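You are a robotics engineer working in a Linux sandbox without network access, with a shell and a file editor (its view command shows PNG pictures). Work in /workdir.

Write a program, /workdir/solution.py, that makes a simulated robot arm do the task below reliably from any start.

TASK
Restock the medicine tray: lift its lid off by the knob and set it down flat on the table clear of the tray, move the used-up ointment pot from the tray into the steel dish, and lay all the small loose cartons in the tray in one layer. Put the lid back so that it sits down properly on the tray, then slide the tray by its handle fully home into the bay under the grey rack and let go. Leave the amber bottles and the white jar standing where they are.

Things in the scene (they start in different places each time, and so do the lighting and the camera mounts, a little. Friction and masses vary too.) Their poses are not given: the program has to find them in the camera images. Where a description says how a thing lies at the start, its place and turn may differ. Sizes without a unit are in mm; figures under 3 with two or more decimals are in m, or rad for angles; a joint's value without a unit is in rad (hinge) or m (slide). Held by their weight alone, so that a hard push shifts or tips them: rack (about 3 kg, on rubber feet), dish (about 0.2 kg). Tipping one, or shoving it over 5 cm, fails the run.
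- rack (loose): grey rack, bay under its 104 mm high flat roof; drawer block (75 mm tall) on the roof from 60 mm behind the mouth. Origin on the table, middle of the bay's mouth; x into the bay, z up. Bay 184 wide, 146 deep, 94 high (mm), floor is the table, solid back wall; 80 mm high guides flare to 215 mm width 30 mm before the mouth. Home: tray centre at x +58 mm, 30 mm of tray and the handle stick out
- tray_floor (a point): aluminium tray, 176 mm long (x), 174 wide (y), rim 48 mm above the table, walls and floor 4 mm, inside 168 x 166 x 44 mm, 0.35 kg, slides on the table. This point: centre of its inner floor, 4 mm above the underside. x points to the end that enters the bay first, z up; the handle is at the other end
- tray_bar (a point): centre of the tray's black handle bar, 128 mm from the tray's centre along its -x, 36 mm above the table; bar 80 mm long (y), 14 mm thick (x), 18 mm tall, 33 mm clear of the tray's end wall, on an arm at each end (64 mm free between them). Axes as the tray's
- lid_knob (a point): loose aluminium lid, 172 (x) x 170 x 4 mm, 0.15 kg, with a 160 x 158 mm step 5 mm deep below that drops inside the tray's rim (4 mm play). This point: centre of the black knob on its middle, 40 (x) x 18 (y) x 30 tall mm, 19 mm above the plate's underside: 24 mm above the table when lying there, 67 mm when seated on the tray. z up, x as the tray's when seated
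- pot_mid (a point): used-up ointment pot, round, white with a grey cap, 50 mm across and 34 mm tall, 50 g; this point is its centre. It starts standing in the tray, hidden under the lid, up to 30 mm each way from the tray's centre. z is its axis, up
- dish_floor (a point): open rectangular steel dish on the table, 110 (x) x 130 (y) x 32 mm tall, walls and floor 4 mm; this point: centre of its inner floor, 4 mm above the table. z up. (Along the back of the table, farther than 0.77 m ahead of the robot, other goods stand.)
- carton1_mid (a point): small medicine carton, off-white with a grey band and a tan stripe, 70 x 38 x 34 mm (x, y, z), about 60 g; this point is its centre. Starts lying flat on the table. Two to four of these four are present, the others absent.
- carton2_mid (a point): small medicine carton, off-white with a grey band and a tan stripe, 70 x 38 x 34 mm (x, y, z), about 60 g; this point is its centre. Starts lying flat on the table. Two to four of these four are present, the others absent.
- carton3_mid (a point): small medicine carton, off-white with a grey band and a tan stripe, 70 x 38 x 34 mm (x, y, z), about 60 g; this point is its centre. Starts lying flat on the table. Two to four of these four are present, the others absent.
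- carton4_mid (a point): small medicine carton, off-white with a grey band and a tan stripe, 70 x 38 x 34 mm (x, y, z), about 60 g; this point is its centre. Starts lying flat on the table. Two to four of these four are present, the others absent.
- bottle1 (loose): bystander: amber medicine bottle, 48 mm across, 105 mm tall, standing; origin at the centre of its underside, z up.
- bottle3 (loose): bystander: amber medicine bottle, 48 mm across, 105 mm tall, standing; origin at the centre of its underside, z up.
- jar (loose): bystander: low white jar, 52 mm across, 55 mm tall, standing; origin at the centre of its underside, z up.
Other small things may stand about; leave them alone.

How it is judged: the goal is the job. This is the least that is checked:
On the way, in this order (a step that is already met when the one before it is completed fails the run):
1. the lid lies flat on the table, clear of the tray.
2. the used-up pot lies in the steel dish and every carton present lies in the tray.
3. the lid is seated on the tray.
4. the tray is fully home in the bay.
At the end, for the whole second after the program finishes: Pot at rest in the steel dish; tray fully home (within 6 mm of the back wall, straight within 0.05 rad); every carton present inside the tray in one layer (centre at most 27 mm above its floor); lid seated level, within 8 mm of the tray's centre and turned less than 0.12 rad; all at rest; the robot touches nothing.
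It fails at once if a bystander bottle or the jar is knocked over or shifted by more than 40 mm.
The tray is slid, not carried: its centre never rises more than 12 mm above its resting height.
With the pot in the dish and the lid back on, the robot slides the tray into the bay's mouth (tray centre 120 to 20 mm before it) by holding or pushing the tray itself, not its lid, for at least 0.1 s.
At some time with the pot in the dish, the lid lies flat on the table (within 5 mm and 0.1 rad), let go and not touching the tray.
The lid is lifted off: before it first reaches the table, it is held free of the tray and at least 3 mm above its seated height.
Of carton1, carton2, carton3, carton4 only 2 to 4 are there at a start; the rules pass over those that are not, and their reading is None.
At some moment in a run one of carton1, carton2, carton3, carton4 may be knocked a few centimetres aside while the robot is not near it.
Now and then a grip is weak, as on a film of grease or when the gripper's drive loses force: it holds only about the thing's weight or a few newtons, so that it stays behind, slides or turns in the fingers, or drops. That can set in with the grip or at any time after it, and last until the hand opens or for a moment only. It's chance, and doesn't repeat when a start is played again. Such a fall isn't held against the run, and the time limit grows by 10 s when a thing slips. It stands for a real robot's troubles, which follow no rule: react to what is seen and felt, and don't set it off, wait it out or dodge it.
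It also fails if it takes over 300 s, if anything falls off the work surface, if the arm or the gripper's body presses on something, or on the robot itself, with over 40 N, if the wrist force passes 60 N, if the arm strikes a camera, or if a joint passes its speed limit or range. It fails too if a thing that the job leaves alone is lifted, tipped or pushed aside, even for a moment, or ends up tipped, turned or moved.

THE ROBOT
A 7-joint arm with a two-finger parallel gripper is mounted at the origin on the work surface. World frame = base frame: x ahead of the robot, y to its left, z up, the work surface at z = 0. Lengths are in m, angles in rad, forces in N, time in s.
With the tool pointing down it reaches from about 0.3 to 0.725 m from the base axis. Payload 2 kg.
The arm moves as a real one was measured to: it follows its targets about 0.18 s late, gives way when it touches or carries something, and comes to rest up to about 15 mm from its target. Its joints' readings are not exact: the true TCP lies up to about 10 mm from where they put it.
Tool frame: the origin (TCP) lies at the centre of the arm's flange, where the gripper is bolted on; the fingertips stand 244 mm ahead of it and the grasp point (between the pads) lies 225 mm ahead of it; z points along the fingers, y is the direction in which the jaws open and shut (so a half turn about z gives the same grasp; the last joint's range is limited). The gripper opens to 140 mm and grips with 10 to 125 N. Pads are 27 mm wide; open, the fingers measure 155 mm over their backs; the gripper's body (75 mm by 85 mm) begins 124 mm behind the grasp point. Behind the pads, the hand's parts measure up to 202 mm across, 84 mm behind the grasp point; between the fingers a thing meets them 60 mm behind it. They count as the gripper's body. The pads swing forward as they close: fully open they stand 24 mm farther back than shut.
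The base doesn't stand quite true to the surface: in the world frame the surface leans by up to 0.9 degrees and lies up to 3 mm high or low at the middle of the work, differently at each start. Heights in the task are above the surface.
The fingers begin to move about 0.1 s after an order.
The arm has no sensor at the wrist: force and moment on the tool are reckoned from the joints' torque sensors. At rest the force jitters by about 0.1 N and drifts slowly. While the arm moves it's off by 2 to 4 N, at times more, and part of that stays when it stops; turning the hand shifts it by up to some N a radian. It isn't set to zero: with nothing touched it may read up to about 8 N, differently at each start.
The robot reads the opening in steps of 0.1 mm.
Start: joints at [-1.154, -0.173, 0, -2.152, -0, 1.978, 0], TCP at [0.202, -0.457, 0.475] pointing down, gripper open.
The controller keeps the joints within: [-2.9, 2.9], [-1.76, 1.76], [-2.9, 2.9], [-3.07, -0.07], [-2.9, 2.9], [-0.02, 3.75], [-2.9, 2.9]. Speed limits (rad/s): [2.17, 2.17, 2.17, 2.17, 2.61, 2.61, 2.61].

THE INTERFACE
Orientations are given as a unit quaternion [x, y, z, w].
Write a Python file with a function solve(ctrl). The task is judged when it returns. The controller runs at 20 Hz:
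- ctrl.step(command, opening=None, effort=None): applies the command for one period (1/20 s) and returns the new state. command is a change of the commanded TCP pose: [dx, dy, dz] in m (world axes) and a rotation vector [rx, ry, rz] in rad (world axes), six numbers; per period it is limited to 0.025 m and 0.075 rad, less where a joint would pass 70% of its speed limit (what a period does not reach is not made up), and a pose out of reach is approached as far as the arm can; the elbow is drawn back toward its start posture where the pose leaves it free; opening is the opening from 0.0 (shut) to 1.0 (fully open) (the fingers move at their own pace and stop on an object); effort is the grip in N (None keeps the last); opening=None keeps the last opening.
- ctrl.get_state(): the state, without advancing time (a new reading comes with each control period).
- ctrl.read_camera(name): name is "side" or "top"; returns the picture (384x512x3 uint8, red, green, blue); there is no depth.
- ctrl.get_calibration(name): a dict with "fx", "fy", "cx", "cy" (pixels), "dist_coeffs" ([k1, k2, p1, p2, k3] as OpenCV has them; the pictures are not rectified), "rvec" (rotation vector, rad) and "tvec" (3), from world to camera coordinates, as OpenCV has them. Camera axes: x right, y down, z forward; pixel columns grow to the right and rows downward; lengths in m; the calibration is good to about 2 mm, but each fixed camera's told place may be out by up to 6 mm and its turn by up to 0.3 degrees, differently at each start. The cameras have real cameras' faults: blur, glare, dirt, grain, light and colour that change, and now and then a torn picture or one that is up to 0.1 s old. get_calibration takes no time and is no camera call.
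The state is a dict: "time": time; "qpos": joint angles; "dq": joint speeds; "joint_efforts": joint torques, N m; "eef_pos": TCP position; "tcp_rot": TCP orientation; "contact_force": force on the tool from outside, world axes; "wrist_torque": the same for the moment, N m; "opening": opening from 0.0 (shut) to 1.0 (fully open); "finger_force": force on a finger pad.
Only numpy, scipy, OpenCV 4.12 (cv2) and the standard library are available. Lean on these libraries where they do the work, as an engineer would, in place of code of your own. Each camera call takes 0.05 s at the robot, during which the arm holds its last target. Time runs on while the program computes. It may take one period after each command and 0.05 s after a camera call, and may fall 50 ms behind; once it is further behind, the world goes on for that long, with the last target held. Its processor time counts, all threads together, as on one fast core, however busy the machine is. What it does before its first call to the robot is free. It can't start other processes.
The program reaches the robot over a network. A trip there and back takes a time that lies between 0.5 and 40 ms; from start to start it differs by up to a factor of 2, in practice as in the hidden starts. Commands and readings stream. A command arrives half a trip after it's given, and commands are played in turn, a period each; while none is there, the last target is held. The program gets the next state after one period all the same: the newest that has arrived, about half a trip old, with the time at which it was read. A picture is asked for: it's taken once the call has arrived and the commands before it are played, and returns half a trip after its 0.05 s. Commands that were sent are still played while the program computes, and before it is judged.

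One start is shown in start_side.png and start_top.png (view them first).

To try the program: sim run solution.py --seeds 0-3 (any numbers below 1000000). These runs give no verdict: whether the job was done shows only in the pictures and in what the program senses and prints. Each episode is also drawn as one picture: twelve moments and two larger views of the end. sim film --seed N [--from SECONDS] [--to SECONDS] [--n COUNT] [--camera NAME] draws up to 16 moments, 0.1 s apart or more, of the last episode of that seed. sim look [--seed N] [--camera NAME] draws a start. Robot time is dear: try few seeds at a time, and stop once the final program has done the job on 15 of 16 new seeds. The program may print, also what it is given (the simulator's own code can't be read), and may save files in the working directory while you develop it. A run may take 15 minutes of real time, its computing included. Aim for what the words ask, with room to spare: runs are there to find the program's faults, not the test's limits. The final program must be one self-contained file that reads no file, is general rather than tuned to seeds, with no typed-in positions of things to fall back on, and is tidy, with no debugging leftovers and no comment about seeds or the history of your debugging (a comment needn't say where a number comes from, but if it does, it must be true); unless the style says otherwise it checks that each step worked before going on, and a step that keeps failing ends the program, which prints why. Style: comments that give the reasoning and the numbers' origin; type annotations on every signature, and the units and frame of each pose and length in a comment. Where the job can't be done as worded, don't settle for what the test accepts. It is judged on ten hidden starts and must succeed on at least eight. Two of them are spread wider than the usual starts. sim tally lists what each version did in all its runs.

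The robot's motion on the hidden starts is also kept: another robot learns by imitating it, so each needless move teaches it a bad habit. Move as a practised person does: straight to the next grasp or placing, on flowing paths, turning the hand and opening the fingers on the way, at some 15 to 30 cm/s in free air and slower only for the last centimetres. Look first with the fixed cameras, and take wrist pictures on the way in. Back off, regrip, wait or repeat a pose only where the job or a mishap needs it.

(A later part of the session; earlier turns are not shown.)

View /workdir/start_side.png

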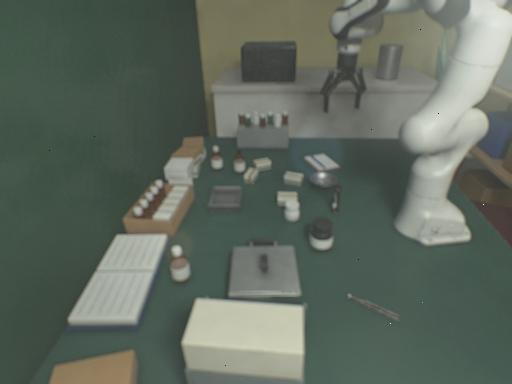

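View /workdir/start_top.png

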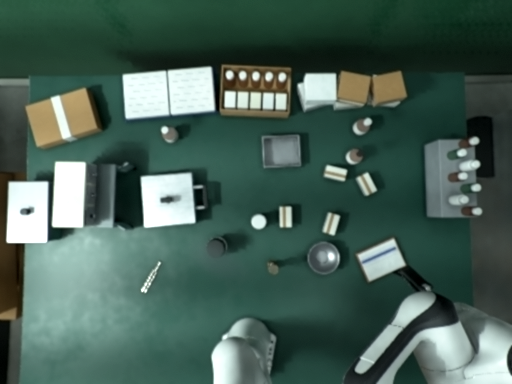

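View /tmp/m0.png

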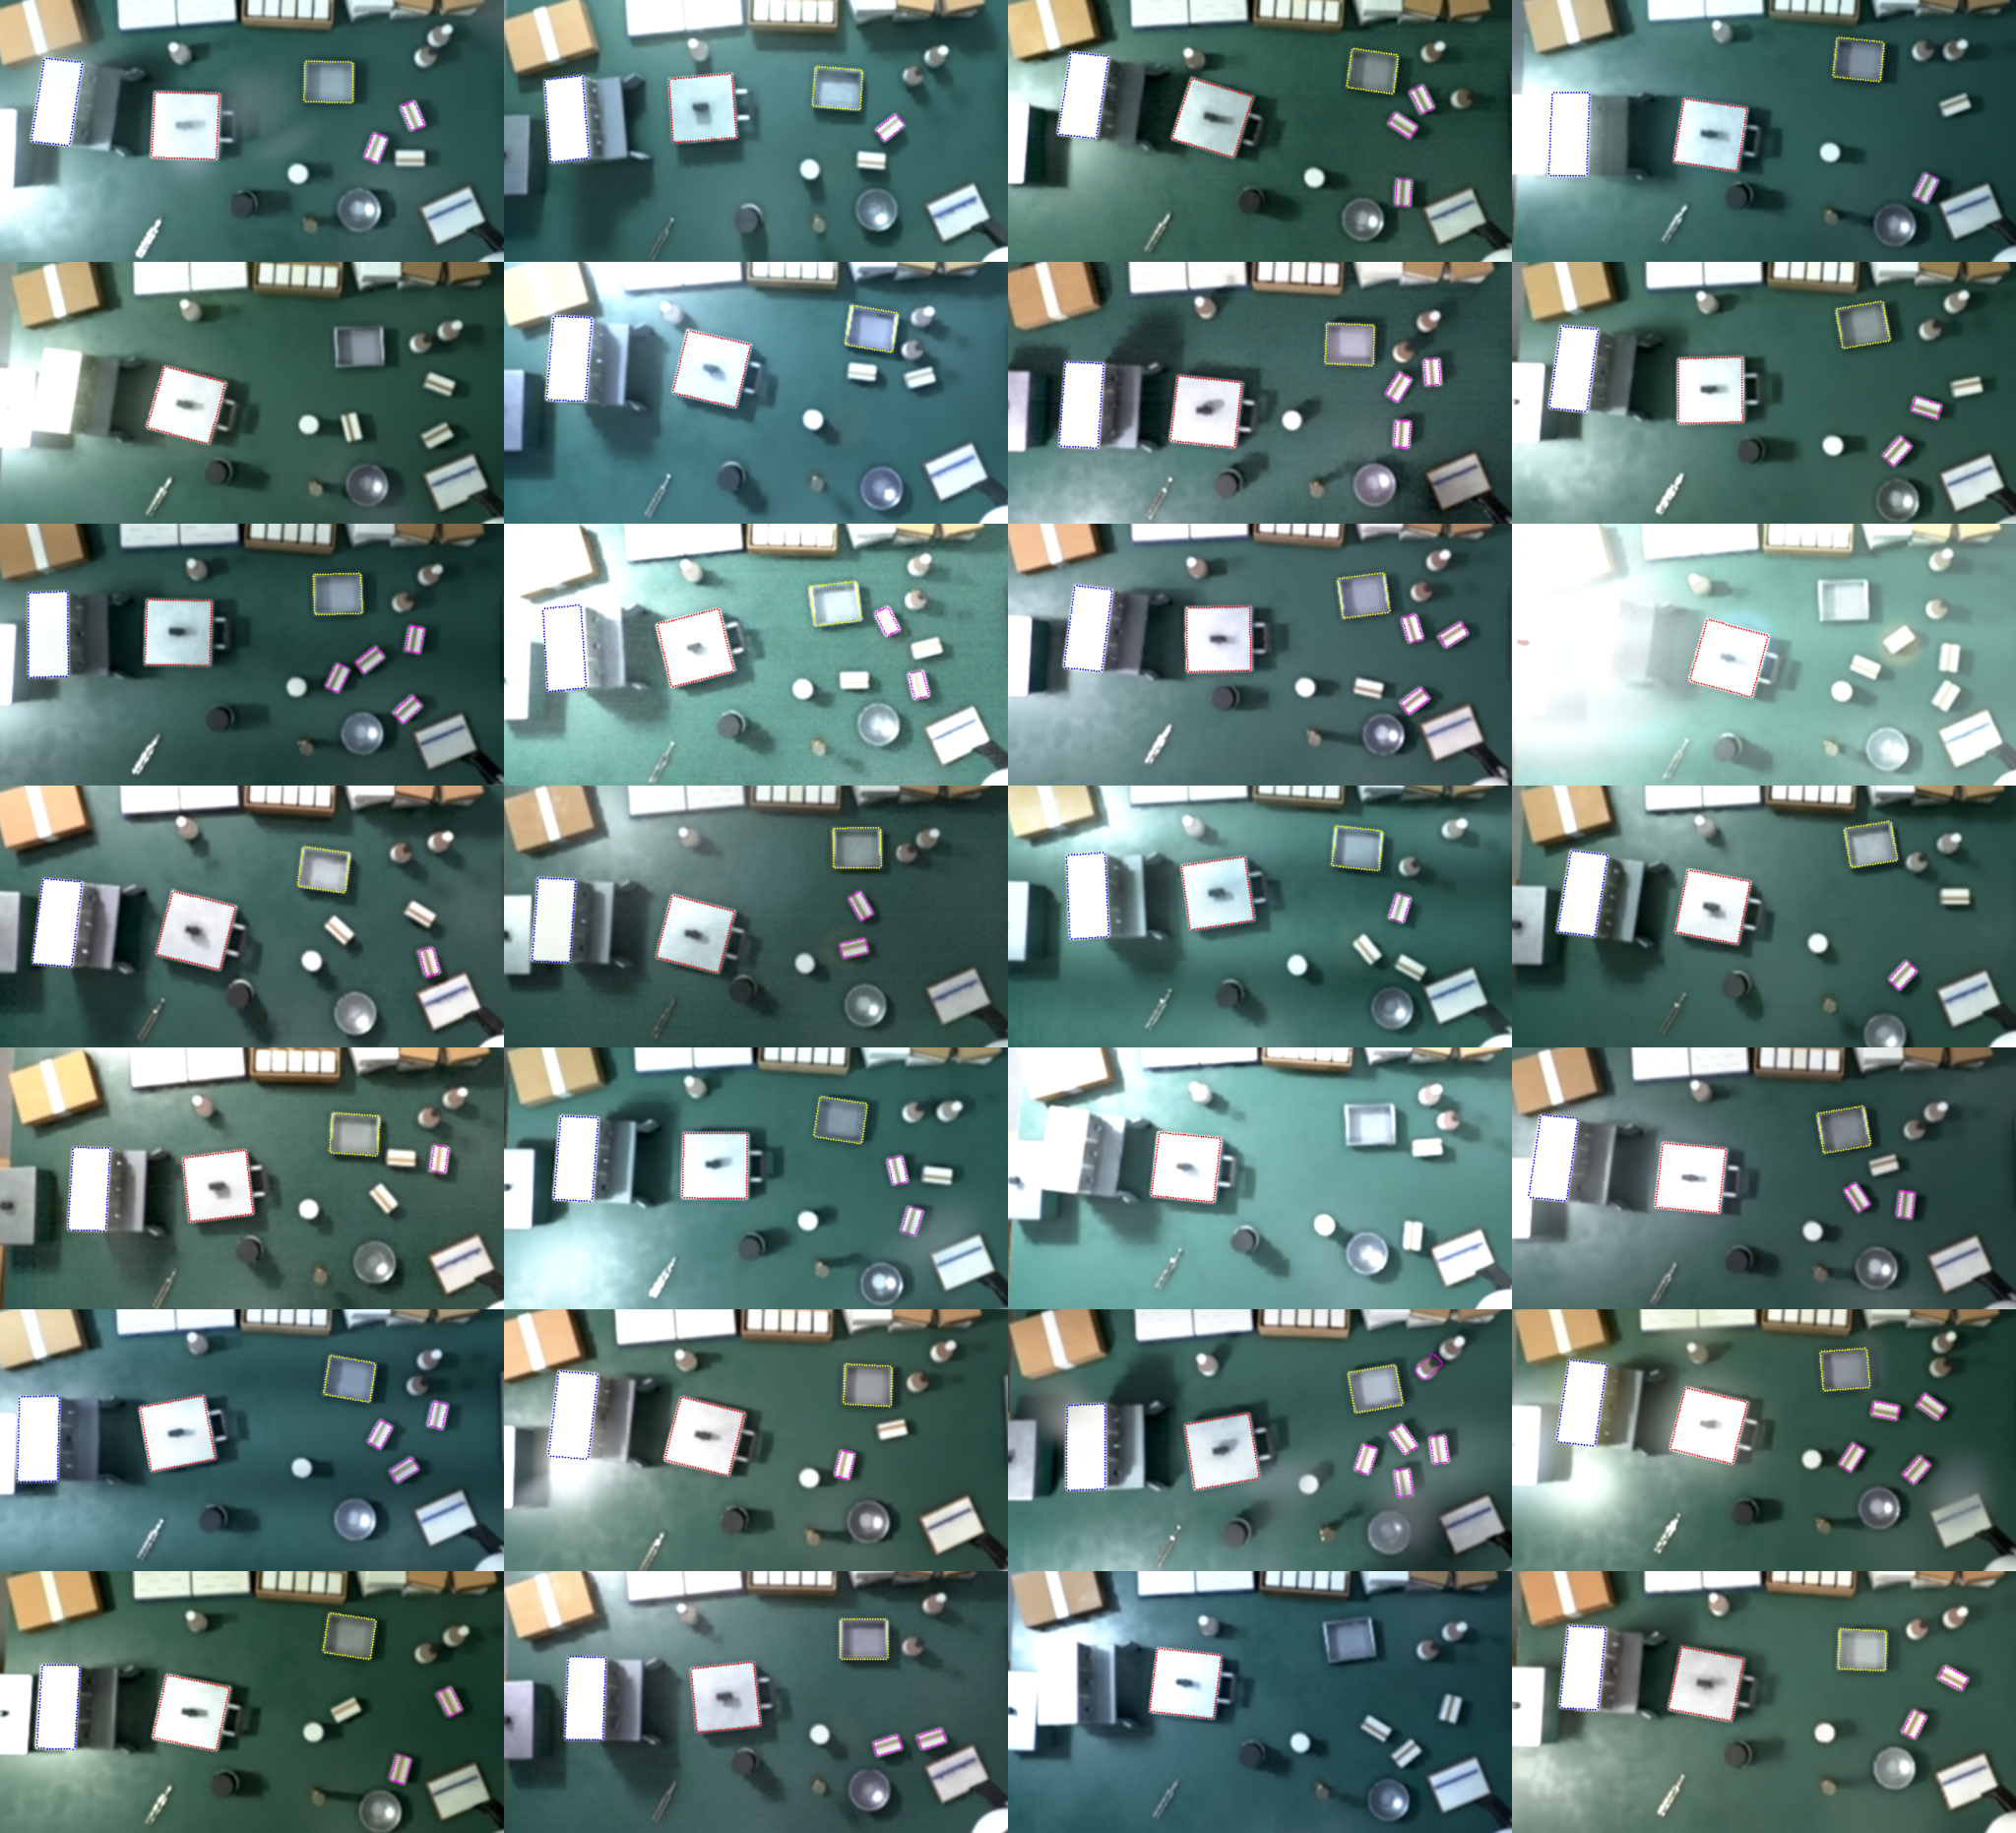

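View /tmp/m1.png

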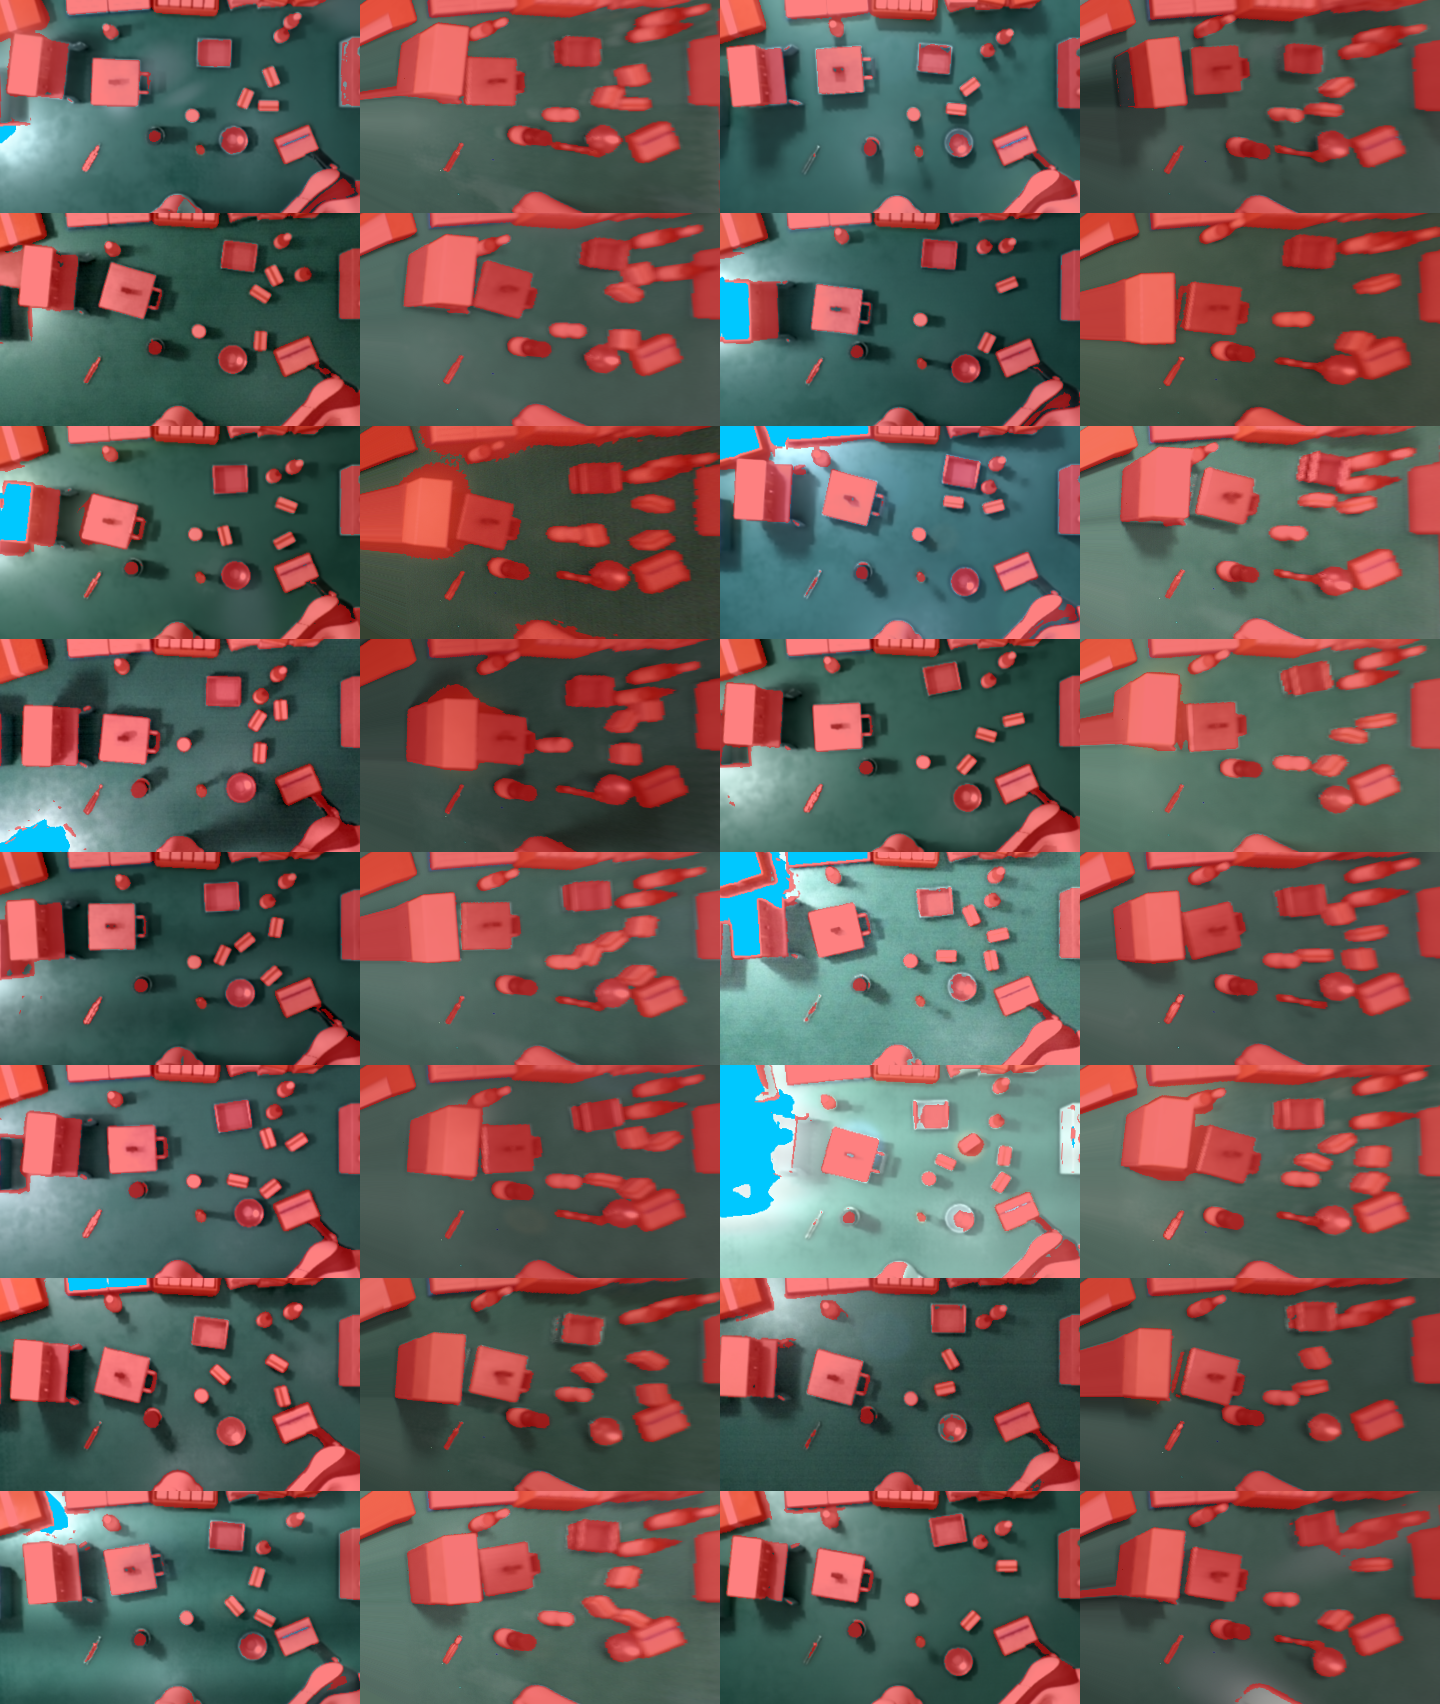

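```bash
cd /workdir; cat > dev/t2.py <<'E'
import pickle,time,sys
import p1
from p1 import *
from p1 import stripe_contrast as sc
p1.stripe_contrast=lambda *a:1
def crop(v,P,half,k,pts):
    c=np.round(v.camera.project([P])[0]); o=cv2.resize(cv2.getRectSubPix(v.rgb[...,::-1].astype('u1'),(2*half+1,)*2,tuple(c)),None,fx=k,fy=k,interpolation=cv2.INTER_CUBIC)
    for p in v.camera.project(pts): cv2.circle(o,tuple(np.round((p-c+half+.5)*k-.5).astype(int)),1,(0,0,255),-1)
    return o
ims=[];rs=[]
for s in (0,1,5,9,12,11,18,22):
    d=pickle.load(open(f'data/s{s}.pkl','rb'))
    top,side=(View(Camera(d['cal'][n]),d[n],np.array([[.2,-.457,.5,.08]])) for n in('top','side'))
    for c in find_cartons(top,TABLE):
        ims.append(cv2.putText(crop(top,[*c[:2],.034],15,6,to_world(c,CARTON_EDGES[:,:3])),'%d %.2f'%(s,sc(top,c,.034)),(0,12),0,.5,(0,255,255)))
    if s in(0,1,12,22):
        lid=find_lid(top,COARSE,.052); align_side_camera(side,lid.pose); r=find_rack(top,side,lid.pose)
        for v in(top,side):
            r=v.fit(r,RACK_EDGES).pose
            pts=np.vstack([RACK_EDGES,outline((.152,.2),.104,.076),outline((.152,.2),0,.076)])[:,:3]
            rs.append(crop(v,to_world(r,[.08,0,.1]),77,3,to_world(r,pts))[:465,46:418])
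print(len(ims))
cv2.imwrite('/tmp/m0.png',np.vstack([np.hstack(ims[i:i+8]) for i in range(0,24,8)]+[np.hstack(rs[0::2]),np.hstack(rs[1::2])]))
E
python3 dev/t2.py
```

View /tmp/m0.png

```text
31
```

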